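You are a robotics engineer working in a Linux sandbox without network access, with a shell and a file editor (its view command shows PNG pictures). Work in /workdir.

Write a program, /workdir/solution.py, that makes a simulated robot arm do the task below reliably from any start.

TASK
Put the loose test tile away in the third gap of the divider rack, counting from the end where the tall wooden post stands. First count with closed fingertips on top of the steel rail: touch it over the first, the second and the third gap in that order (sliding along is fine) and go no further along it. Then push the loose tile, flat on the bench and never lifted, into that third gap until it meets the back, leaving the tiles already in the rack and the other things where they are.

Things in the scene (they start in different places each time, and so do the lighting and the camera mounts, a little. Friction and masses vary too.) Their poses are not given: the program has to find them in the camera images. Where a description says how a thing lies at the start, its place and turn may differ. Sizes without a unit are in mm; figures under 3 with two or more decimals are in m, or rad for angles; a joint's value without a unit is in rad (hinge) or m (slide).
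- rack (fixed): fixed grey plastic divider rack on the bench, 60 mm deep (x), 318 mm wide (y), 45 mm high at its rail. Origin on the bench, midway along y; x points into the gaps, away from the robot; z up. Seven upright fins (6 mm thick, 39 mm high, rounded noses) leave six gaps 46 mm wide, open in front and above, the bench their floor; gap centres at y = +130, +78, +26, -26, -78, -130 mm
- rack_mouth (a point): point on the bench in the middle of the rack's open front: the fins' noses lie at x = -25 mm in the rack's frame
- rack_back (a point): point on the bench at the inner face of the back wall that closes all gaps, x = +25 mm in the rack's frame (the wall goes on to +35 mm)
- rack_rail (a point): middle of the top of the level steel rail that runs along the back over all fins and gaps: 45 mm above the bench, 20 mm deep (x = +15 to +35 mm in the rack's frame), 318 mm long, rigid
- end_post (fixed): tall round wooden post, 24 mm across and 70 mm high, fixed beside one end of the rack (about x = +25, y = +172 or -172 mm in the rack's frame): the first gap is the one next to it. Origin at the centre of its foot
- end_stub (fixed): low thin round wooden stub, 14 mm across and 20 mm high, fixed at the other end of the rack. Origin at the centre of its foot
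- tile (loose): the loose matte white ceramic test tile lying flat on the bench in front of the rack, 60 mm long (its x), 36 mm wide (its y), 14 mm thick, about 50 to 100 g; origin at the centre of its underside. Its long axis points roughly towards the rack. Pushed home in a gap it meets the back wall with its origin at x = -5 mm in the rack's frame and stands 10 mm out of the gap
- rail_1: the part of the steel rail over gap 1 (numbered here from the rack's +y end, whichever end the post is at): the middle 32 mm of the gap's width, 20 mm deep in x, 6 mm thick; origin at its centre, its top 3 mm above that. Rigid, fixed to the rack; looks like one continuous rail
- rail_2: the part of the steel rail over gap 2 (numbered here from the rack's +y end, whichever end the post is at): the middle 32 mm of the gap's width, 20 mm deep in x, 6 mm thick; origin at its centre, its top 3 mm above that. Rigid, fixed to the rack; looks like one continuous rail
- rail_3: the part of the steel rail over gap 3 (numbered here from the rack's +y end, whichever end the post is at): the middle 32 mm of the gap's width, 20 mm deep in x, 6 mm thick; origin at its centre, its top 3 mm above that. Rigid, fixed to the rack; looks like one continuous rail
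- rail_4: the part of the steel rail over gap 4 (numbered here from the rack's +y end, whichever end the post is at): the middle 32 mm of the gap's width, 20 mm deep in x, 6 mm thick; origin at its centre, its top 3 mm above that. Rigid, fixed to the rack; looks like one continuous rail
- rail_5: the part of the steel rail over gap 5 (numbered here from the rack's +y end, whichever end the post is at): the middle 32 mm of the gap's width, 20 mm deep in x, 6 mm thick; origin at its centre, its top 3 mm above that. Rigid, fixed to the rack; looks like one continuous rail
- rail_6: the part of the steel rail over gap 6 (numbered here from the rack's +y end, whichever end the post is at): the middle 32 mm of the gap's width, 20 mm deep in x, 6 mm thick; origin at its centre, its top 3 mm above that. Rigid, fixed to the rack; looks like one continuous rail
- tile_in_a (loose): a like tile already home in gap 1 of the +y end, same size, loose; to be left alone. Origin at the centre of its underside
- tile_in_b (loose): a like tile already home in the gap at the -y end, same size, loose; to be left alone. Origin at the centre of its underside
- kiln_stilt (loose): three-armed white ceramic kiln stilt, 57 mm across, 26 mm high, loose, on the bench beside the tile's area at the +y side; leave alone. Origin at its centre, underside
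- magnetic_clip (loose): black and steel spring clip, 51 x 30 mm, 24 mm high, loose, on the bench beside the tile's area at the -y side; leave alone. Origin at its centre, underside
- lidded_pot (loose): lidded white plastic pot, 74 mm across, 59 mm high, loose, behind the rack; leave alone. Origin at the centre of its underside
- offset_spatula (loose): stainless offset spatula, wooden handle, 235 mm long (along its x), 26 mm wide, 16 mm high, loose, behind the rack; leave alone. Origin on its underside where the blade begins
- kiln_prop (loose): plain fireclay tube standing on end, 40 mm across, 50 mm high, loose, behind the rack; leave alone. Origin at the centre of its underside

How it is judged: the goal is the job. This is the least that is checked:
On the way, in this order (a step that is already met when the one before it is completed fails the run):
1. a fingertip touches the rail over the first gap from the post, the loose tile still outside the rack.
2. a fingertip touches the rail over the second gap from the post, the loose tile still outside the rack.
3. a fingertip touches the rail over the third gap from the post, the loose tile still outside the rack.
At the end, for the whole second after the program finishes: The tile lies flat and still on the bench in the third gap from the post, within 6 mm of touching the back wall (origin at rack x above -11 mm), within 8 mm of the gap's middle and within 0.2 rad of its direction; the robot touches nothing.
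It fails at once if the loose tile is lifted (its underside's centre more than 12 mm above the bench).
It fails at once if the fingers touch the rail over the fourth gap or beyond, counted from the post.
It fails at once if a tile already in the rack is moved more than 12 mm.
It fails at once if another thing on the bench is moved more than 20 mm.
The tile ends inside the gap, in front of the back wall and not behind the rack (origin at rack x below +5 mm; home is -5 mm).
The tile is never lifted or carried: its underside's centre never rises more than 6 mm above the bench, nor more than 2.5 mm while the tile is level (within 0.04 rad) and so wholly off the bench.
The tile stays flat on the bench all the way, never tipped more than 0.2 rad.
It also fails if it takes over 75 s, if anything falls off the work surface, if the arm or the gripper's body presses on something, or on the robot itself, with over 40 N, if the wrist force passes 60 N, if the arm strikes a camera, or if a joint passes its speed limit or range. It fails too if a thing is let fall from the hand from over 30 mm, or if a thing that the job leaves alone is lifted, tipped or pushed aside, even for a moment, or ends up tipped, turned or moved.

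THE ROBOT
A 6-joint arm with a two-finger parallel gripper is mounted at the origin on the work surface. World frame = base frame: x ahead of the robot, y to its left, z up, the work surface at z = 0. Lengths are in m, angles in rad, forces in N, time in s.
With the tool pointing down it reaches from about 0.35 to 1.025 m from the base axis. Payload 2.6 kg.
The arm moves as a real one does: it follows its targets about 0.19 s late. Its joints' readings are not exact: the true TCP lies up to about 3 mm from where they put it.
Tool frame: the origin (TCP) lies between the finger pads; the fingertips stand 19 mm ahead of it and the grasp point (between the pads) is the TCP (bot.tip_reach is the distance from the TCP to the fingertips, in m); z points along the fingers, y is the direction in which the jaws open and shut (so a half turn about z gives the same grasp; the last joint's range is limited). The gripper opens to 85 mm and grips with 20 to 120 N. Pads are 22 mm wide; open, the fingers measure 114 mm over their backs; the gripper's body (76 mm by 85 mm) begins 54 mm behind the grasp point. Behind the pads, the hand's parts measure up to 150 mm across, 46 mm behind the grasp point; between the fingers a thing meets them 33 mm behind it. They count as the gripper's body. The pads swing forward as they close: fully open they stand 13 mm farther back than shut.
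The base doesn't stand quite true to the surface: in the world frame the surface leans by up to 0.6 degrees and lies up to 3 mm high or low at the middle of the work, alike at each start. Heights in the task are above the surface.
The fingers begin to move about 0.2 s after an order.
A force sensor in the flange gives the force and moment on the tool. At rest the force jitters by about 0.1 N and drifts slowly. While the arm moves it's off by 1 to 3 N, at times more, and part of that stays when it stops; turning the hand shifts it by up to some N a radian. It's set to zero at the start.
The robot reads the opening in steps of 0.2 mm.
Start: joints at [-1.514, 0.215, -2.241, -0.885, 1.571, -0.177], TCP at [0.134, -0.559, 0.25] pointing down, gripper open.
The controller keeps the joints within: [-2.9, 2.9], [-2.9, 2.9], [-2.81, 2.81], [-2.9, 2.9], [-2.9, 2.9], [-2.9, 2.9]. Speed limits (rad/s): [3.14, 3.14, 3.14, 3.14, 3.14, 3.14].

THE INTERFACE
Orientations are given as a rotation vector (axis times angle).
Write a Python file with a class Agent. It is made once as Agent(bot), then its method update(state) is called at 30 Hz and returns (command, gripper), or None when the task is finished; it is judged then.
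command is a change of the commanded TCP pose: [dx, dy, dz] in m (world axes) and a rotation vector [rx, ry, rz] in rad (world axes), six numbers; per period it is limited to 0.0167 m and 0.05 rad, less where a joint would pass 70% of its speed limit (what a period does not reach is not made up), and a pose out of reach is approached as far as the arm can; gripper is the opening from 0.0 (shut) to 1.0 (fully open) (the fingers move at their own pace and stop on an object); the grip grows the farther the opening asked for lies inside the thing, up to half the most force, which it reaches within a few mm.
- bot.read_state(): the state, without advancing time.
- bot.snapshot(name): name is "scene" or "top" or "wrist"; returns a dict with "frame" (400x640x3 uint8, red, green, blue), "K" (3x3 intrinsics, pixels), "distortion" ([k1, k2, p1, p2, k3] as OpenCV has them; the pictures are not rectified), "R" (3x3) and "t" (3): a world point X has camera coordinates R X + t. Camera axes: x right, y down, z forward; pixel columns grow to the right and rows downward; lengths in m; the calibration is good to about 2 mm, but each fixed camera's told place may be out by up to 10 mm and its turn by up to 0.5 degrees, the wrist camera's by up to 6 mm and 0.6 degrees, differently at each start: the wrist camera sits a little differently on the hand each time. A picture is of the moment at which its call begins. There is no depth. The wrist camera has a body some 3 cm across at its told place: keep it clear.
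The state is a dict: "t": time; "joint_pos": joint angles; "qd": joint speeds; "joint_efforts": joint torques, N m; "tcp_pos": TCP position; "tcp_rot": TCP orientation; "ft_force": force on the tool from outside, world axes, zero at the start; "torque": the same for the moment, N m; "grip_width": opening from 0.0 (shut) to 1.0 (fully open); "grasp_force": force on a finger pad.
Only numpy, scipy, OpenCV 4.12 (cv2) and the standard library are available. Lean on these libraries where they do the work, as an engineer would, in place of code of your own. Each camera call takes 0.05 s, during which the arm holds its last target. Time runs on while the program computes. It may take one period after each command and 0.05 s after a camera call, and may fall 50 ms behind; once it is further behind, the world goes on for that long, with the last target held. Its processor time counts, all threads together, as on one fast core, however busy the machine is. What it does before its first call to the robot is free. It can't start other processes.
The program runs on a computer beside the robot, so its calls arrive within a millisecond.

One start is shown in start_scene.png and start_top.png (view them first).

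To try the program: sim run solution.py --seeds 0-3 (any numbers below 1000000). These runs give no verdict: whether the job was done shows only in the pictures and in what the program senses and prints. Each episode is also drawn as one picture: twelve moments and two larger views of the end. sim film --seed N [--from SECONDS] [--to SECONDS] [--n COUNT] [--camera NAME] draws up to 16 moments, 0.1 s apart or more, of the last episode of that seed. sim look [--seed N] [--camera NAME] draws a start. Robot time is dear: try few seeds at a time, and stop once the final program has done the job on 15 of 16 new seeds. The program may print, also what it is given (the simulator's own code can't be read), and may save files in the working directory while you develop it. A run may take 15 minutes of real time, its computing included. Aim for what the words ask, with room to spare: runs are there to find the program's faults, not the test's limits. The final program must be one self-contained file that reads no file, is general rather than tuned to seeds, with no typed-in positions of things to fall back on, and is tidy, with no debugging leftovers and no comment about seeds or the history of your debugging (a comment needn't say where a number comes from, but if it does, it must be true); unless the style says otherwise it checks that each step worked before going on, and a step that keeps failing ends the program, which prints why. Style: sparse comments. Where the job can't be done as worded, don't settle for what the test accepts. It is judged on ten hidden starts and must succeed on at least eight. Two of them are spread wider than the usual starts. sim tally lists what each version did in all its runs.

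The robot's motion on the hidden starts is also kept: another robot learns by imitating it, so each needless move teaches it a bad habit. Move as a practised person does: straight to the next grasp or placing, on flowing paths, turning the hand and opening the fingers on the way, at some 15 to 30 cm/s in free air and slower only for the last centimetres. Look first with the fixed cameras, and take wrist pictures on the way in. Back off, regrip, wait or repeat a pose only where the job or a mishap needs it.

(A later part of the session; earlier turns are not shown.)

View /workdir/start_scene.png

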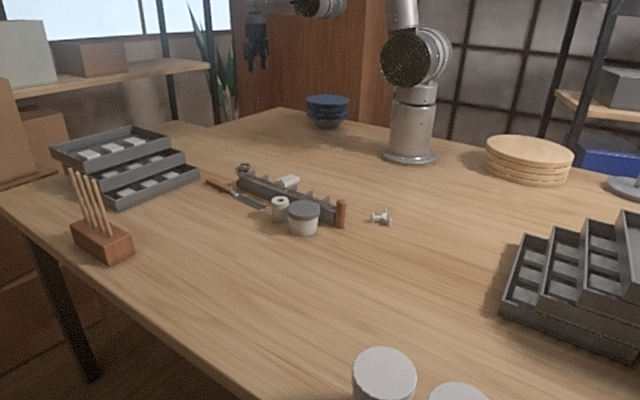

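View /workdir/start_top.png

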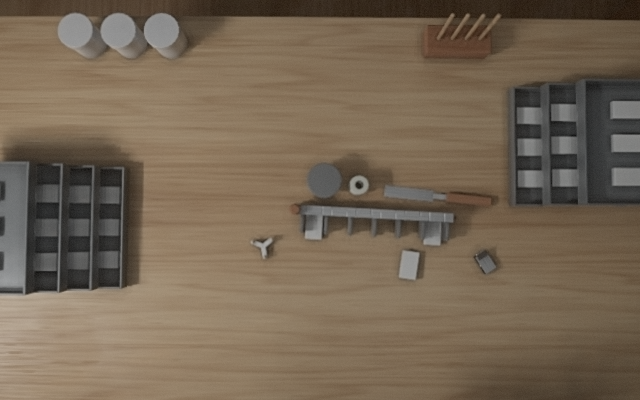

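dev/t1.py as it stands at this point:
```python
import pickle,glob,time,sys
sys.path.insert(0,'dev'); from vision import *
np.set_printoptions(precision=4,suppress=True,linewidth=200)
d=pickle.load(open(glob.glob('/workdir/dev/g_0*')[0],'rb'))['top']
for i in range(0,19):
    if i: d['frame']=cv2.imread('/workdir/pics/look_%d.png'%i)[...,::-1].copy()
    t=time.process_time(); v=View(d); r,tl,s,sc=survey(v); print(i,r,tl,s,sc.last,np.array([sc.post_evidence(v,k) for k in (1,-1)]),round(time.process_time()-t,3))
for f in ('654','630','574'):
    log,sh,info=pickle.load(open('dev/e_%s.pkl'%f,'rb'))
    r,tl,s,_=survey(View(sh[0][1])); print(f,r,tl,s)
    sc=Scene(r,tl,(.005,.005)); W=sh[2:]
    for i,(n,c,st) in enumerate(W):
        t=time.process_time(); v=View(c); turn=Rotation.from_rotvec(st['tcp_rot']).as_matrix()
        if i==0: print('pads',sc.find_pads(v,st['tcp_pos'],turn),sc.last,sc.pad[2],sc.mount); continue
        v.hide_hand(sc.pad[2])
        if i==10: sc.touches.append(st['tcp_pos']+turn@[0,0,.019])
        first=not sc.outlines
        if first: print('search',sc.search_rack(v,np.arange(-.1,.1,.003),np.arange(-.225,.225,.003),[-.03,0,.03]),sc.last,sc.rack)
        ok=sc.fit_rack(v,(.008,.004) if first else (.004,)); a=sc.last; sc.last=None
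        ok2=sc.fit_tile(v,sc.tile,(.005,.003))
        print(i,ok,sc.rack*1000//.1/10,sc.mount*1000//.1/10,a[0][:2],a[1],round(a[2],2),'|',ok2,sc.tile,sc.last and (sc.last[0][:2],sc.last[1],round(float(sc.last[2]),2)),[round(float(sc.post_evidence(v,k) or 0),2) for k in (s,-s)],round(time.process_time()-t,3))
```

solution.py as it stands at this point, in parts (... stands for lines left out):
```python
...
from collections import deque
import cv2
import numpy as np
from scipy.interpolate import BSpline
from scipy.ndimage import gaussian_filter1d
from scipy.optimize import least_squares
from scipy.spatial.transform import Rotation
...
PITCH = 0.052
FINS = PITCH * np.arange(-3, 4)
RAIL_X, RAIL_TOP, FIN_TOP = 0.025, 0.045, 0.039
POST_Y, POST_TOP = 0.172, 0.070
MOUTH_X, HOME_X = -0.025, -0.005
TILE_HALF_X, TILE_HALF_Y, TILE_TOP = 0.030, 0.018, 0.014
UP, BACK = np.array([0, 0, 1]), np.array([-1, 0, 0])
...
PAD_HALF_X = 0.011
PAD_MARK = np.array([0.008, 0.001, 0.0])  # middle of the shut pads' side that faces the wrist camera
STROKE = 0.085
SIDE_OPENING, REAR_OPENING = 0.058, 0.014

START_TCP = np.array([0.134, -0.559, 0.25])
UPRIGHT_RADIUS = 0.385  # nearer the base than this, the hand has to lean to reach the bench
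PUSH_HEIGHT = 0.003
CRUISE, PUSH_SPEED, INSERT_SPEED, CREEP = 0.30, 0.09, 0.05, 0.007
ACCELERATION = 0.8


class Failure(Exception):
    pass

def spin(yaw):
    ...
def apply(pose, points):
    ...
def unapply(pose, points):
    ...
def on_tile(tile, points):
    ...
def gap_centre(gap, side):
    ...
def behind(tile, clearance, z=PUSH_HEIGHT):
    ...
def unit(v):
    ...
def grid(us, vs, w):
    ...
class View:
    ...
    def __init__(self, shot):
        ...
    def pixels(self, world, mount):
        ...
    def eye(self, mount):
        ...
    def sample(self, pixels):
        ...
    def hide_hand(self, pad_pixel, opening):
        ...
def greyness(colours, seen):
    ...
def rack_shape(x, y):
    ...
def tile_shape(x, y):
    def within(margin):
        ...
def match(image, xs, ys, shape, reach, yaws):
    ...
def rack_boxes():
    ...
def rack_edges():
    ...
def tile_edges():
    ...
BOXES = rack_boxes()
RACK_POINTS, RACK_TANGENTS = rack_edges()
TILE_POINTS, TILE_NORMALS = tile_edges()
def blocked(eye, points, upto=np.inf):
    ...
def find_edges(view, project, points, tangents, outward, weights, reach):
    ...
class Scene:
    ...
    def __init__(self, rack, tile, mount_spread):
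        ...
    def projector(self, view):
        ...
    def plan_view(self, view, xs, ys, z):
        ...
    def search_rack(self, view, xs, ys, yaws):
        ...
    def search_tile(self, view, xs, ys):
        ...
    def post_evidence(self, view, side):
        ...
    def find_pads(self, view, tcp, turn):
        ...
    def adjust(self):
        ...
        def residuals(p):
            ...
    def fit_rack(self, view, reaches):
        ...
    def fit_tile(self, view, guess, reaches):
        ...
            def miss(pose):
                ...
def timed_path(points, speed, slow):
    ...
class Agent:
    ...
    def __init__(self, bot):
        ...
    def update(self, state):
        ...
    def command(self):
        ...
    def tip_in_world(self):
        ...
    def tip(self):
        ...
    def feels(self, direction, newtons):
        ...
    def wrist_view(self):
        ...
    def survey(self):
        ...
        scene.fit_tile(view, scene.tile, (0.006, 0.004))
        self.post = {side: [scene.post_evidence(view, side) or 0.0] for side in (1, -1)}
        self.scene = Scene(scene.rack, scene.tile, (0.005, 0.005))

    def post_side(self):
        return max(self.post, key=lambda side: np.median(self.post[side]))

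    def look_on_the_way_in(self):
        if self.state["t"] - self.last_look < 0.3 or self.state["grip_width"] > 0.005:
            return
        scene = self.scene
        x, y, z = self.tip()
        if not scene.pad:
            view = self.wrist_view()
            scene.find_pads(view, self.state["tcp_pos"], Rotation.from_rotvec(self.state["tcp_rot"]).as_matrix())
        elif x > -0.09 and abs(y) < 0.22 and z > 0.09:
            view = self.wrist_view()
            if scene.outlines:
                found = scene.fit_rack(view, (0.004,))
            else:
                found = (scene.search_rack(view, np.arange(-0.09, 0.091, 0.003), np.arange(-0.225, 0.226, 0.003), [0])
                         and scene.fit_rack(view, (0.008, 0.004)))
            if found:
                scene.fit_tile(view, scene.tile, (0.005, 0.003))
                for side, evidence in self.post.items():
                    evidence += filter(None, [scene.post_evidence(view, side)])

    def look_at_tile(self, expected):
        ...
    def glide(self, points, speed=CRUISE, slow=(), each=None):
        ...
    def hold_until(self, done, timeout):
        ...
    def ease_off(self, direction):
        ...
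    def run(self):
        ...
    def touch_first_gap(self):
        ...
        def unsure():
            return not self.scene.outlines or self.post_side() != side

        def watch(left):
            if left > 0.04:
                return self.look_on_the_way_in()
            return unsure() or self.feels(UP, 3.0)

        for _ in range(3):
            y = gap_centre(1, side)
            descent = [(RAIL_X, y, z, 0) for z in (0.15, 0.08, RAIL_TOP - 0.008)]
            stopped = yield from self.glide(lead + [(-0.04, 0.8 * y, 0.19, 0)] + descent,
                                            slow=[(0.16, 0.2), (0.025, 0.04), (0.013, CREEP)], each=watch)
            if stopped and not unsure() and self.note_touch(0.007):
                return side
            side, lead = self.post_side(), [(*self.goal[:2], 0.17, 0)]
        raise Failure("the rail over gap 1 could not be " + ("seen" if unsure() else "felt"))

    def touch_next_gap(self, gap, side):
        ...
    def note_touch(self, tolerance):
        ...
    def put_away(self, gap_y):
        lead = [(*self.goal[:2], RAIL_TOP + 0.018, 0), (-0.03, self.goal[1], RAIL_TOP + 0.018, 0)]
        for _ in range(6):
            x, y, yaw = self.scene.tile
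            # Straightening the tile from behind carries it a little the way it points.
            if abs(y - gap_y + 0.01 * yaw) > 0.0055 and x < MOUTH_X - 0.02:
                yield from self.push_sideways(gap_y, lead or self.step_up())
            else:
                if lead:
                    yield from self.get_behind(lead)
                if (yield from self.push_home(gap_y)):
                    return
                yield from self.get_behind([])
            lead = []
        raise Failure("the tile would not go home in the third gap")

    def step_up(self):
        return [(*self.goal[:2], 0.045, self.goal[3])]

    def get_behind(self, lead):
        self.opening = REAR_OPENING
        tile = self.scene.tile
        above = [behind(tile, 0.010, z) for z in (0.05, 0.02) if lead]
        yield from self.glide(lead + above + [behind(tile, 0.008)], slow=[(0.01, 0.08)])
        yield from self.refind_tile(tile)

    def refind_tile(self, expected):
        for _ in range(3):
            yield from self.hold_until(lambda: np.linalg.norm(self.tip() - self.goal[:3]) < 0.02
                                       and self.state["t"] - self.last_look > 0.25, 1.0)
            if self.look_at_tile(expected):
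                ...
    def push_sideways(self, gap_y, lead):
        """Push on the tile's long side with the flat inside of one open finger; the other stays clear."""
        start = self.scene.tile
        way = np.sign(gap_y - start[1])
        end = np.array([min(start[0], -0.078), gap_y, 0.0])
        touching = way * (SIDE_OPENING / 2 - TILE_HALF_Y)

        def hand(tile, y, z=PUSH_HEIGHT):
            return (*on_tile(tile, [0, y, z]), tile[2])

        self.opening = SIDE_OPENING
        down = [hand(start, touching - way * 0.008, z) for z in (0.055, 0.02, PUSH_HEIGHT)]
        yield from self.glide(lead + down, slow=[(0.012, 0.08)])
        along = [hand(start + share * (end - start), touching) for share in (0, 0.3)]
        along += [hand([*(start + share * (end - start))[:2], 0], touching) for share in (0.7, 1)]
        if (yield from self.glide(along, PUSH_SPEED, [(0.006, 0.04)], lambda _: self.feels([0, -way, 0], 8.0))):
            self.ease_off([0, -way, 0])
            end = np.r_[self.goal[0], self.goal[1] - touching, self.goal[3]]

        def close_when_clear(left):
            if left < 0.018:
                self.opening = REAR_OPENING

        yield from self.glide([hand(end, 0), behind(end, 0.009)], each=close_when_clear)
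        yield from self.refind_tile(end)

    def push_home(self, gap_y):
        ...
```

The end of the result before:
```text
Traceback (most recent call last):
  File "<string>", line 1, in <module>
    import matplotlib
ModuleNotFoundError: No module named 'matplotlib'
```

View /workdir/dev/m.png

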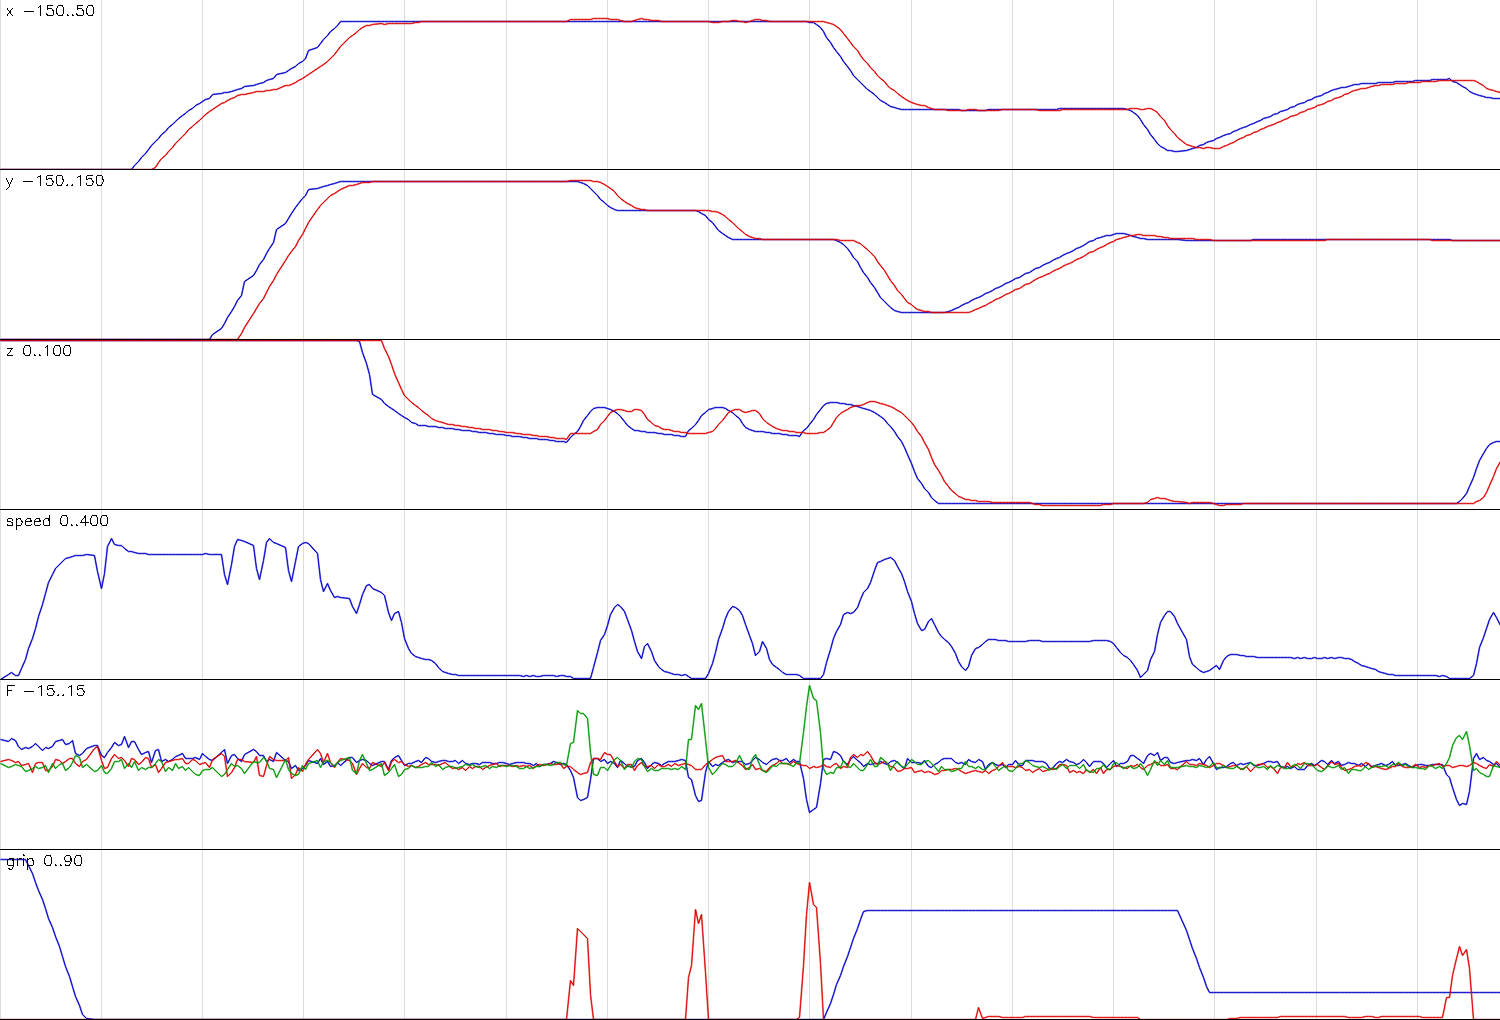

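```bash
cd /workdir; python - <<'E'
s=open('solution.py').read()
def rep(a,b):
    global s
    assert s.count(a)==1,(s.count(a),a); s=s.replace(a,b)
rep("PUSH_HEIGHT = 0.003\n","PUSH_HEIGHT = 0.004\nSIDE_HEIGHT = 0.002  # open fingers stand higher than shut ones\n")
rep("0.30, 0.09, 0.05, 0.007","0.28, 0.10, 0.06, 0.008")
rep("        elif x > -0.09 and abs(y) < 0.22 and z > 0.09:","        elif x > -0.09 and abs(y - gap_y) < 0.11 and z > 0.09:")
rep("def look_on_the_way_in(self):","def look_on_the_way_in(self, gap_y):")
rep("return self.look_on_the_way_in()","return self.look_on_the_way_in(gap_centre(1, side))")
rep("np.arange(-0.09, 0.091, 0.003), np.arange(-0.225, 0.226, 0.003), [0])","np.arange(-0.081, 0.082, 0.003), np.arange(-0.216, 0.217, 0.003), [0])")
rep('''            return not self.scene.outlines or self.post_side() != side
''','''            return not self.scene.outlines or self.post_side() != side or max(self.post[side][1:], default=0) < 1.15
''')
rep('''            side, lead = self.post_side(), [(*self.goal[:2], 0.17, 0)]
        raise Failure("the rail over gap 1 could not be " + ("seen" if unsure() else "felt"))
''','''            why = "the rack and its post were not seen from the wrist" if unsure() else "the rail was not felt"
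            side, lead = self.post_side(), [(*self.goal[:2], 0.17, 0)]
            self.scene.outlines.clear()
        raise Failure(f"at gap 1, {why}")
''')
rep("(0.025, 0.04), (0.013, CREEP)","(0.022, 0.04), (0.012, CREEP)")
rep("x < MOUTH_X - 0.02:","x < MOUTH_X - 0.025:")
rep("min(start[0], -0.078), gap_y, 0.0]","min(start[0], -0.074), gap_y, 0.0]")
rep("touching = way * (SIDE_OPENING / 2 - TILE_HALF_Y)","touching = way * (SIDE_OPENING / 2 + 0.0015 - TILE_HALF_Y)")
rep("def hand(tile, y, z=PUSH_HEIGHT):","def hand(tile, y, z=SIDE_HEIGHT):")
rep('''        self.opening = SIDE_OPENING
        down = [hand(start, touching - way * 0.008, z) for z in (0.055, 0.02, PUSH_HEIGHT)]
        yield from self.glide(lead + down, slow=[(0.012, 0.08)])
''','''        yield from self.come_down(lead + [hand(start, touching - way * 0.009, z) for z in (0.055, 0.02, SIDE_HEIGHT)],
                                  SIDE_OPENING)
''')
rep('''    def get_behind(self, lead):
        self.opening = REAR_OPENING
        tile = self.scene.tile
        above = [behind(tile, 0.010, z) for z in (0.05, 0.02) if lead]
        yield from self.glide(lead + above + [behind(tile, 0.008)], slow=[(0.01, 0.08)])
        yield from self.refind_tile(tile)
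''','''    def come_down(self, path, opening):
        def open_once_clear(_):
            if self.goal[0] < 0:
                self.opening = opening

        yield from self.glide(path, slow=[(0.012, 0.08)], each=open_once_clear)

    def get_behind(self, lead):
        tile = self.scene.tile
        above = [behind(tile, 0.010, z) for z in (0.05, 0.02) if lead]
        yield from self.come_down(lead + above + [behind(tile, 0.008)], REAR_OPENING)
        yield from self.refind_tile(tile)
''')
open('solution.py','w').write(s)
E
for s in $(seq 19 58); do sim look --seed $s --camera top >/dev/null; done
cat > dev/t4.py <<'E'
import pickle,glob,sys
sys.path.insert(0,'.'); import solution as S; from solution import *
np.set_printoptions(precision=3,suppress=True,linewidth=200)
d=pickle.load(open(glob.glob('/workdir/dev/g_0*')[0],'rb'))['top']
m0=S.match; out=[]
def m(image,xs,ys,shape,reach,yaws):
    f,b=m0(image,xs,ys,shape,reach,yaws); im=image.copy(); r=(.04,.03) if shape is S.tile_shape else (.06,.2)
    im[np.ix_(abs(xs-f[0])<r[0],abs(ys-f[1])<r[1])]=0
    out.extend([b,m0(im,xs,ys,shape,reach,yaws)[1]]); return f,b
S.match=m
class B:
    def snapshot(s,n): return d
for i in range(1,59):
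    d['frame']=cv2.imread('/workdir/pics/look_%d.png'%i)[...,::-1].copy(); out.clear()
    a=Agent(B()); a.survey(); print(i,a.scene.rack[[0,1,5]],a.scene.tile,'dy %.3f'%(a.scene.tile[1]-gap_centre(3,a.post_side())),np.array(out),np.array([a.post[1][0],a.post[-1][0]]))
E
OMP_NUM_THREADS=1 python dev/t4.py
```

```text
1 [ 0.641 -0.017  0.14 ] [-0.083 -0.036 -0.104] dy -0.062 [0.783 0.398 0.922 0.226] [1.497 0.985]
2 [ 0.574 -0.014 -0.148] [-0.088 -0.014 -0.049] dy -0.040 [0.803 0.398 0.945 0.18 ] [1.302 1.025]
3 [ 0.665  0.019 -0.007] [-0.083 -0.016  0.112] dy -0.042 [0.784 0.43  0.895 0.116] [1.265 1.008]
4 [ 0.559 -0.026 -0.15 ] [-0.083 -0.015  0.233] dy 0.011 [0.757 0.373 0.925 0.168] [1.064 1.447]
5 [ 0.581 -0.014 -0.066] [-0.087 -0.015  0.201] dy -0.041 [0.74  0.386 0.933 0.086] [1.425 1.013]
6 [ 0.515  0.074 -0.058] [-0.077 -0.107  0.161] dy -0.133 [0.734 0.398 0.871 0.196] [1.285 1.032]
7 [ 0.65  -0.094 -0.115] [-0.089 -0.053 -0.008] dy -0.027 [0.752 0.331 0.94  0.203] [1.085 1.47 ]
8 [0.622 0.112 0.051] [-0.088 -0.07   0.158] dy -0.044 [0.794 0.424 0.923 0.185] [1.039 1.428]
9 [ 0.658 -0.002  0.095] [-0.089 -0.106  0.245] dy -0.080 [0.751 0.426 0.958 0.157] [0.96  1.418]
10 [ 0.622 -0.109 -0.142] [-0.085  0.017  0.15 ] dy 0.043 [0.784 0.371 0.926 0.192] [1.113 1.395]
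11 [ 0.564 -0.028 -0.142] [-0.082  0.035 -0.198] dy 0.061 [0.738 0.39  0.91  0.139] [1.015 1.521]
12 [ 0.62   0.059 -0.118] [-0.082 -0.087 -0.045] dy -0.061 [0.787 0.392 0.947 0.119] [1.121 1.412]
13 [ 0.657  0.011 -0.072] [-0.078 -0.09   0.155] dy -0.116 [0.74  0.378 0.94  0.124] [1.407 1.   ]
14 [0.58  0.064 0.076] [-0.089  0.031 -0.051] dy 0.005 [0.776 0.352 0.929 0.096] [1.456 1.046]
15 [ 0.602 -0.104 -0.163] [-0.078  0.013 -0.246] dy 0.039 [0.79  0.338 0.924 0.081] [1.082 1.328]
16 [ 0.51   0.087 -0.039] [-0.079 -0.076  0.234] dy -0.050 [0.81  0.401 0.931 0.089] [1.126 1.538]
17 [ 0.557  0.041 -0.066] [-0.082 -0.091  0.16 ] dy -0.065 [0.752 0.391 0.926 0.189] [1.098 1.326]
18 [ 0.565 -0.022 -0.16 ] [-0.078  0.086  0.219] dy 0.060 [0.792 0.332 0.952 0.132] [1.268 1.015]
19 [ 0.613  0.06  -0.142] [-0.084 -0.02   0.102] dy 0.006 [0.743 0.388 0.934 0.159] [1.033 1.501]
20 [ 0.656  0.049 -0.004] [-0.086 -0.043 -0.226] dy -0.069 [0.822 0.367 0.933 0.144] [1.412 1.112]
21 [ 0.603  0.097 -0.116] [-0.083  0.108  0.203] dy 0.082 [0.748 0.401 0.935 0.168] [1.502 1.029]
22 [ 0.553 -0.007  0.044] [-0.092 -0.005 -0.15 ] dy -0.031 [0.794 0.39  0.9   0.203] [1.523 0.985]
23 [ 0.555 -0.005 -0.148] [-0.084 -0.092 -0.111] dy -0.118 [0.796 0.419 0.924 0.315] [1.369 1.12 ]
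24 [ 0.541  0.038 -0.032] [-0.084  0.096  0.161] dy 0.122 [0.781 0.443 0.94  0.188] [1.056 1.384]
25 [ 0.685 -0.033 -0.021] [-0.077 -0.031 -0.184] dy -0.057 [0.744 0.433 0.875 0.091] [1.175 0.915]
26 [0.525 0.029 0.032] [-0.082  0.098 -0.149] dy 0.124 [0.765 0.369 0.909 0.116] [1.061 1.249]
27 [ 0.627 -0.006 -0.081] [-0.087  0.078 -0.101] dy 0.104 [0.75  0.406 0.933 0.232] [0.987 1.392]
28 [ 0.524  0.062 -0.16 ] [-0.078  0.067  0.22 ] dy 0.041 [0.76  0.353 0.928 0.24 ] [1.34  1.099]
29 [ 0.536  0.081 -0.059] [-0.081  0.103  0.071] dy 0.129 [0.774 0.42  0.927 0.205] [0.996 1.466]
30 [0.63  0.032 0.046] [-0.082  0.087 -0.019] dy 0.113 [0.748 0.417 0.929 0.234] [0.993 1.738]
31 [ 0.533  0.078 -0.038] [-0.075  0.044 -0.039] dy 0.070 [0.773 0.379 0.948 0.183] [1.046 1.459]
32 [ 0.57   0.033 -0.038] [-0.083  0.022 -0.045] dy 0.048 [0.796 0.386 0.938 0.241] [1.025 1.579]
33 [ 0.674  0.026 -0.107] [-0.092 -0.085 -0.246] dy -0.111 [0.795 0.323 0.939 0.182] [1.612 0.975]
34 [ 0.612 -0.051  0.015] [-0.08   0.056  0.176] dy 0.030 [0.793 0.39  0.909 0.161] [1.365 1.002]
35 [0.54  0.008 0.14 ] [-0.089  0.104 -0.255] dy 0.130 [0.725 0.351 0.922 0.118] [1.05  1.489]
36 [ 0.553  0.018 -0.052] [-0.084  0.034 -0.144] dy 0.060 [0.759 0.397 0.941 0.162] [1.027 1.503]
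37 [0.588 0.063 0.069] [-0.082 -0.056  0.103] dy -0.082 [0.753 0.395 0.906 0.191] [1.844 1.061]
38 [0.645 0.043 0.01 ] [-0.089  0.05  -0.048] dy 0.076 [0.812 0.381 0.935 0.075] [1.053 1.63 ]
39 [ 0.635 -0.093 -0.061] [-0.08  -0.061 -0.144] dy -0.035 [0.751 0.392 0.94  0.224] [1.052 1.579]
40 [ 0.549 -0.046 -0.131] [-0.089  0.03  -0.231] dy 0.004 [0.764 0.388 0.918 0.137] [1.474 1.064]
41 [0.601 0.124 0.089] [-0.08  -0.036  0.054] dy -0.062 [0.745 0.415 0.945 0.143] [1.71  0.941]
42 [0.536 0.072 0.022] [-0.077  0.031 -0.025] dy 0.005 [0.791 0.441 0.912 0.061] [1.268 1.048]
43 [ 0.534 -0.043  0.078] [-0.078 -0.048 -0.041] dy -0.022 [0.777 0.421 0.935 0.143] [1.037 1.343]
44 [ 0.584 -0.074  0.159] [-0.084  0.096  0.108] dy 0.122 [0.783 0.332 0.903 0.15 ] [1.111 1.501]
45 [0.599 0.028 0.084] [-0.08   0.049  0.222] dy 0.075 [0.797 0.381 0.927 0.178] [1.203 1.401]
46 [ 0.658 -0.112  0.037] [-0.083  0.065  0.115] dy 0.039 [0.765 0.424 0.893 0.192] [1.446 0.945]
47 [ 0.532  0.043 -0.102] [-0.079  0.011  0.069] dy -0.015 [0.787 0.426 0.931 0.185] [1.512 1.094]
48 [ 0.539 -0.048  0.022] [-0.089 -0.005 -0.169] dy -0.031 [0.773 0.374 0.934 0.171] [2.069 1.21 ]
49 [0.583 0.11  0.044] [-0.081 -0.03   0.218] dy -0.056 [0.754 0.366 0.933 0.217] [1.258 1.066]
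50 [0.523 0.038 0.134] [-0.085 -0.039 -0.202] dy -0.065 [0.796 0.427 0.946 0.138] [1.559 0.984]
51 [ 0.53  -0.039 -0.109] [-0.077 -0.074 -0.061] dy -0.100 [0.794 0.399 0.943 0.208] [1.379 1.069]
52 [ 0.615  0.002 -0.15 ] [-0.084 -0.083  0.233] dy -0.057 [0.78  0.344 0.923 0.219] [1.073 1.317]
53 [ 0.613 -0.065  0.144] [-0.086  0.022 -0.17 ] dy -0.004 [0.756 0.345 0.929 0.17 ] [1.408 0.999]
54 [ 0.669 -0.043  0.023] [-0.08  -0.077  0.128] dy -0.051 [0.761 0.434 0.948 0.298] [0.951 1.676]
55 [ 0.548 -0.055 -0.102] [-0.079 -0.098 -0.217] dy -0.072 [0.786 0.44  0.932 0.241] [1.08  1.563]
56 [0.568 0.024 0.085] [-0.08   0.08   0.179] dy 0.054 [0.772 0.374 0.875 0.119] [1.16  0.975]
57 [ 0.554  0.001 -0.049] [-0.084  0.097  0.015] dy 0.123 [0.782 0.398 0.93  0.117] [1.132 1.595]
58 [ 0.639 -0.061 -0.114] [-0.087  0.097 -0.126] dy 0.071 [0.677 0.329 0.869 0.105] [1.686 0.995]
```

```bash
cd /workdir; cat solution.py dev/tail.py > dev/dbg.py; sim run dev/dbg.py --seeds 25,56,45,40,19 | grep -v search_tile
```

```text
seed 25: ran (13.95 s)
  peaks (forces smoothed over 0.04 s; joint_speed as a share of its limit): {'wrist_N': 14.25, 'joint_speed': 0.2}
  printed:
       fit_rack True [656.2 -30.1  -0.2   0.3  -0.2 -33.9] [ 0.  0.  0.  0. -0.  0.]
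       fit_tile True [ -78.4  -31.8 -183.2]
    look t=0.85 [-412.2 -445.4  230.2] 0.00
      pads [369.5 279.5]
    look t=2.93 [-84.3  21.3 199. ] 0.00
       fit_rack True [664.5 -29.4  -1.8   0.9   0.  -34.3] [-3.4  4.4  1.9 -1.  -1.4 -0.1]
       fit_tile True [ -78.1  -31.9 -179.5]
    look t=3.25 [-40.7  89.4 186.5] 0.00
       fit_rack True [664.9 -30.   -1.2   2.   -0.2 -34.8] [-3.2  4.6  2.5 -1.2 -2.5 -1.6]
       fit_tile True [ -77.2  -31.6 -184.4]
    look t=3.57 [  6.4 124.7 151.5] 0.00
       fit_rack True [664.9 -30.1  -1.2   1.9  -0.5 -36. ] [-3.2  4.6  2.6 -1.5 -2.4 -2.9]
       fit_tile True [ -76.7  -31.2 -187.9]
    contact t=5.18 [ 25.8 130.9  45. ]
    contact t=6.28 [24.6 78.2 45. ]
    contact t=7.32 [23.6 26.3 45.1]
    look t=9.92 [-113.8   28.2    3.6] 0.68
       fit_tile True [-78.8  25.6  -6.1]
    contact t=12.13 [-46.   25.7   4.5]
    look t=12.60 [-61.2  27.9  27.1] 0.16
       fit_tile True [-4.9 25.9 -0.5]
    Counted three gaps; the tile is home in the third.
    post {1: [1.3200000524520874, 1.440000057220459, 1.399999976158142, 1.409999966621399], -1: [0.9200000166893005]} minq3 -2.4850979685709187
    file 672
seed 56: ran (14.22 s)
  peaks (forces smoothed over 0.04 s; joint_speed as a share of its limit): {'wrist_N': 15.88, 'joint_speed': 0.21}
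  printed:
       fit_rack True [560.   19.    0.9  -0.1  -0.2  64.9] [-0. -0. -0.  0.  0. -0.]
       fit_tile True [-82.8  82.2 175.3]
    look t=0.85 [-362.5 -457.6  229.2] 0.00
      pads [382.  261.6]
    look t=2.93 [-66.2  21.5 197.5] 0.00
       fit_rack True [552.1  23.6  -1.8  -0.6  -0.   67.4] [ 1.8 -2.8  2.6  0.4  0.7  0.1]
       fit_tile True [-81.8  82.7 175.3]
    look t=3.25 [-24.7  91.3 183.2] 0.00
       fit_rack True [552.2  23.5  -1.7  -0.8  -0.3  67.1] [ 1.8 -2.7  3.   0.5  0.9 -0.4]
       fit_tile True [-82.2  83.4 168.8]
    look t=3.57 [ 12.6 125.  149.2] 0.00
       fit_rack True [552.3  23.8  -1.9  -1.5  -0.6  67.2] [ 1.7 -2.7  3.   0.7  2.1  0.1]
       fit_tile False [-82.2  83.4 168.8]
    contact t=5.12 [ 25.5 130.6  45. ]
    contact t=6.22 [24.4 78.2 45. ]
    contact t=7.25 [23.2 26.4 45. ]
    look t=9.85 [-119.    24.9    3.3] 0.68
       fit_tile True [-82.9  26.2 -14.5]
    contact t=12.40 [-44.6  25.7   4.2]
    look t=12.87 [-58.8  27.1  28.9] 0.16
       fit_tile True [-4.3 26.5  1.2]
    Counted three gaps; the tile is home in the third.
    post {1: [1.2100000381469727, 1.1799999475479126, 1.2000000476837158, 1.2000000476837158], -1: [0.9599999785423279, 1.0]} minq3 -2.6912241841943407
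    file 9435
seed 45: ran (14.25 s)
  peaks (forces smoothed over 0.04 s; joint_speed as a share of its limit): {'wrist_N': 18.8, 'joint_speed': 0.18}
  printed:
       fit_rack True [594.1  41.4   1.1  -0.1  -0.1  94.1] [-0. -0. -0.  0.  0. -0.]
       fit_tile True [-80.6  48.8 223.4]
    look t=0.85 [-410.  -471.3  228.5] 0.00
      pads [375.7 273.6]
    look t=2.50 [ -87.7 -160.4  196.9] 0.00
       fit_rack True [581.9  47.5  -2.8  -2.7  -0.4  98.2] [-1.1  2.4  3.4  0.1  3.   1.2]
       fit_tile True [-79.8  48.7 233.7]
    look t=2.82 [ -18.2 -124.2  179. ] 0.00
       fit_rack True [582.1  47.3  -2.3  -4.9  -1.1  97.5] [-1.   2.8  4.2  1.4  2.9  0.7]
       fit_tile True [-79.4  49.  241.9]
    look t=3.13 [  18.  -127.5  137.1] 0.00
       fit_rack True [581.9  47.4  -2.4  -5.2  -1.6  97.6] [-1.   2.9  4.2  2.5  3.   0.9]
       fit_tile True [-79.2  49.1 233.2]
    contact t=4.62 [  25.9 -129.1   45. ]
    contact t=5.72 [ 24.5 -78.7  45.1]
    contact t=6.75 [ 23.4 -26.5  45.1]
    look t=9.62 [-116.3  -26.6    3.2] 0.68
       fit_tile True [-77.5 -26.3  -1.5]
    contact t=12.43 [-41.9 -26.2   4.2]
    look t=12.90 [-55.8 -25.   29.3] 0.16
       fit_tile True [ -3.4 -25.3  -5.9]
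    Counted three gaps; the tile is home in the third.
    post {1: [1.2000000476837158], -1: [1.3899999856948853, 1.5700000524520874, 1.6200000047683716, 1.690000057220459]} minq3 -2.6017079961109535
    file 8088
seed 40: ran (12.78 s)
  peaks (forces smoothed over 0.04 s; joint_speed as a share of its limit): {'wrist_N': 17.31, 'joint_speed': 0.33}
  printed:
       fit_rack True [ 543.7  -29.    -0.5    0.1   -0.1 -134.1] [ 0.  0.  0.  0. -0.  0.]
       fit_tile True [ -89.5   30.1 -230.3]
    look t=0.85 [-254.1 -470.5  230. ] 0.00
      pads [367.1 270.6]
    look t=2.83 [-50.8  28.7 196.6] 0.00
       fit_rack True [ 551.8  -20.    -3.5    1.    -0.1 -121.3] [-3.9  1.4  5.1 -0.4 -1.7 -0.2]
       fit_tile True [ -90.2   29.6 -248.7]
    look t=3.15 [-25.   95.1 181.6] 0.00
       fit_rack True [ 552.6  -21.    -2.8    2.4   -0.4 -125.4] [-3.7  1.7  6.3 -1.4 -2.3 -4.4]
       fit_tile True [ -88.7   30.1 -231.9]
    look t=3.47 [ 14.2 126.5 140.8] 0.00
       fit_rack True [ 552.9  -21.8   -2.1    2.3   -0.4 -129.8] [-3.7  1.5  6.6 -3.7 -3.1 -9.3]
       fit_tile True [ -88.7   30.6 -237.8]
    contact t=4.98 [ 25.7 130.1  45. ]
    contact t=6.08 [24.7 78.1 45. ]
    contact t=7.15 [23.9 26.1 45.1]
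    look t=8.45 [-136.7   39.8   15.7] 0.16
       fit_tile True [ -90.    29.7 -229.2]
    contact t=10.97 [-46.   25.7   4.2]
    look t=11.43 [-60.2  26.7  28.9] 0.16
       fit_tile True [-5.8 25.3 -8.2]
    Counted three gaps; the tile is home in the third.
    post {1: [1.5, 1.5700000524520874, 1.6299999952316284, 1.5299999713897705], -1: [1.059999942779541, 1.0399999618530273]} minq3 -2.706634280789202
    file 538
seed 19: ran (13.28 s)
  peaks (forces smoothed over 0.04 s; joint_speed as a share of its limit): {'wrist_N': 17.72, 'joint_speed': 0.22}
  printed:
       fit_rack True [ 622.4   64.8    0.1   -0.1   -0.2 -126.7] [ 0. -0. -0.  0.  0. -0.]
       fit_tile True [-85.4 -20.1 101.6]
    look t=0.85 [-321.2 -574.7  229.2] 0.00
      pads [370.7 276.8]
    look t=2.47 [ -87.9 -199.5  201.4] 0.00
       fit_rack True [ 614.4   59.1   -1.8   -1.3   -0.2 -127.7] [-3.2  3.4  2.2 -0.1  1.3  0.8]
       fit_tile True [-84.5 -21.5 115.5]
    look t=2.78 [ -35.4 -129.5  186.4] 0.00
       fit_rack True [ 614.4   56.6   -0.3   -3.2   -0.3 -129.1] [-2.9  3.7  2.9  0.  -0.2 -0.8]
       fit_tile True [-82.7 -20.8 106.3]
    look t=3.10 [   6.9 -118.9  155.3] 0.00
       fit_rack False [ 614.4   56.6   -0.3   -3.2   -0.3 -129.1] [-2.9  3.7  2.9  0.  -0.2 -0.8]
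    contact t=4.92 [  26.3 -130.    44.9]
    contact t=5.98 [ 24.1 -78.7  45. ]
    contact t=7.08 [ 24.7 -26.9  45.1]
    look t=9.18 [-118.9  -28.7    3.6] 0.68
       fit_tile True [-86.8 -26.4   4.1]
    contact t=11.47 [-46.9 -25.6   4.2]
    look t=11.93 [-60.7 -25.8  29.3] 0.16
       fit_tile True [ -6.9 -26.1 -11.1]
    Counted three gaps; the tile is home in the third.
    post {1: [1.0399999618530273], -1: [1.4900000095367432, 1.440000057220459, 1.5]} minq3 -2.537667273942774
    file 6983
seed 19 drawn, picture: /workdir/pics/film_14_19.png
seed 25 drawn, picture: /workdir/pics/film_14_25.png
seed 40 drawn, picture: /workdir/pics/film_14_40.png
seed 45 drawn, picture: /workdir/pics/film_14_45.png
seed 56 drawn, picture: /workdir/pics/film_14_56.png
5 run
```

```bash
cd /workdir; cat > dev/t5.py <<'E'
import pickle,glob,sys
sys.path.insert(0,'.'); from solution import *
np.set_printoptions(precision=1,suppress=True,linewidth=200)
rows=[]
for f in sys.argv[1:]:
    log,sh,rack=pickle.load(open('dev/r_%s.pkl'%f,'rb'))
    sc=Scene(rack,None,(.005,.005)); n,c,st=sh[1]; v=View(c); T=Rotation.from_rotvec(st['tcp_rot']).as_matrix()
    sc.find_pads(v,st['tcp_pos'],T); sc.touches=[apply(rack,np.array([.025,0,.045]))]
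    im=cv2.resize(c['frame'][230:330,300:460,::-1],None,fx=4,fy=4,interpolation=cv2.INTER_CUBIC)
    for y in (-.007,0,.007):
        for z in (-.0188,0,.0188):
            p=(v.pixels(st['tcp_pos']+T@(PAD_MARK+[0,y,z]),sc.mount)-[300,230]+.5)*4; cv2.circle(im,tuple(np.int32(p)),2,(0,0,255),-1)
    r=[im]
    for k,(n,c,st) in enumerate(sh[2:]):
        v=View(c); v.hide_hand(sc.pad[2],st['grip_width']); ok=sc.fit_rack(v,(.006,.004)); print(f,k,ok,sc.rack*1000,sc.mount*1000)
        im=c['frame'][...,::-1].copy(); im[v.clear==0]//=2
        if ok:
            for p in sc.outlines[-1][2]: cv2.circle(im,tuple(np.int32(p+.5)),1,(0,0,255),-1)
        if k in (2,len(sh)-3): r.append(im)
    print(sc.fit_tile(v,[-.005,np.sign(log[-1,2])*.026,0],(.004,.003)),sc.tile*1000)
    rows.append(np.hstack(r))
cv2.imwrite('dev/m.png',np.vstack(rows))
E
OMP_NUM_THREADS=1 python dev/t5.py 8088 6983 9435 538
```

View /workdir/dev/m.png

```text
8088 0 True [581.5  47.3  -3.5  -2.7  -0.3  98.1] [-1.2  2.2  2.7  0.2  2.8  1.1]
8088 1 True [581.5  47.   -3.5  -4.9  -1.   97.2] [-1.2  2.5  2.9  1.5  2.6  0.3]
8088 2 True [581.3  47.   -3.5  -5.3  -1.6  97.3] [-1.2  2.7  2.9  2.5  2.7  0.6]
8088 3 False [581.3  47.   -3.5  -5.3  -1.6  97.3] [-1.2  2.7  2.9  2.5  2.7  0.6]
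8088 4 True [582.5  47.4  -3.6  -4.2  -2.5  91.8] [-2.   1.8  2.2 -2.5  7.2 -2.7]
True [ -4.6 -25.6  -2.8]
6983 0 True [ 613.8   59.3   -3.3   -1.4   -0.1 -127.6] [-3.3  3.2  1.2 -0.   1.1  0.7]
6983 1 True [ 613.3   56.4   -3.2   -3.6   -0.  -129.5] [-3.2  3.3  0.8  0.  -0.1 -0.8]
6983 2 False [ 613.3   56.4   -3.2   -3.6   -0.  -129.5] [-3.2  3.3  0.8  0.  -0.1 -0.8]
6983 3 False [ 613.3   56.4   -3.2   -3.6   -0.  -129.5] [-3.2  3.3  0.8  0.  -0.1 -0.8]
6983 4 True [ 610.    55.2   -3.2   -4.8   -0.2 -130.1] [-2.6  3.8 -1.1  7.3 -5.6  2.7]
True [ -4.4 -24.4  -3.5]
9435 0 True [551.2  23.3  -3.4  -0.8   0.1  67.5] [ 1.4 -3.1  0.9  0.5  0.9  0.1]
9435 1 True [551.3  23.2  -3.4  -0.7  -0.2  66.9] [ 1.4 -3.1  1.1  0.3  1.1 -0.6]
9435 2 True [551.4  23.4  -3.4  -1.4  -0.5  66.8] [ 1.3 -3.1  1.3  0.5  2.1 -0.3]
9435 3 False [551.4  23.4  -3.4  -1.4  -0.5  66.8] [ 1.3 -3.1  1.3  0.5  2.1 -0.3]
9435 4 True [551.1  24.   -3.5  -0.7  -0.9  65.2] [ 0.9 -2.8  1.3  2.2  4.7 -0.5]
True [-4.1 25.9 -0.4]
538 0 True [ 551.6  -20.    -3.5    0.7   -0.1 -120.9] [-4.   1.3  4.7 -0.3 -1.4 -0.1]
538 1 True [ 552.   -20.9   -3.5    1.8   -0.3 -124.8] [-3.9  1.5  5.3 -1.1 -1.9 -4.1]
538 2 True [ 552.   -22.    -3.5    2.    -0.3 -129.6] [-4.   1.2  5.1 -3.6 -2.9 -9.3]
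538 3 False [ 552.   -22.    -3.5    2.    -0.3 -129.6] [-4.   1.2  5.1 -3.6 -2.9 -9.3]
538 4 True [ 550.9  -23.    -3.5   -2.6   -0.1 -132.7] [ -3.4   1.8   4.6   0.4  -7.4 -11. ]
True [-5.1 26.2 -4.8]
```

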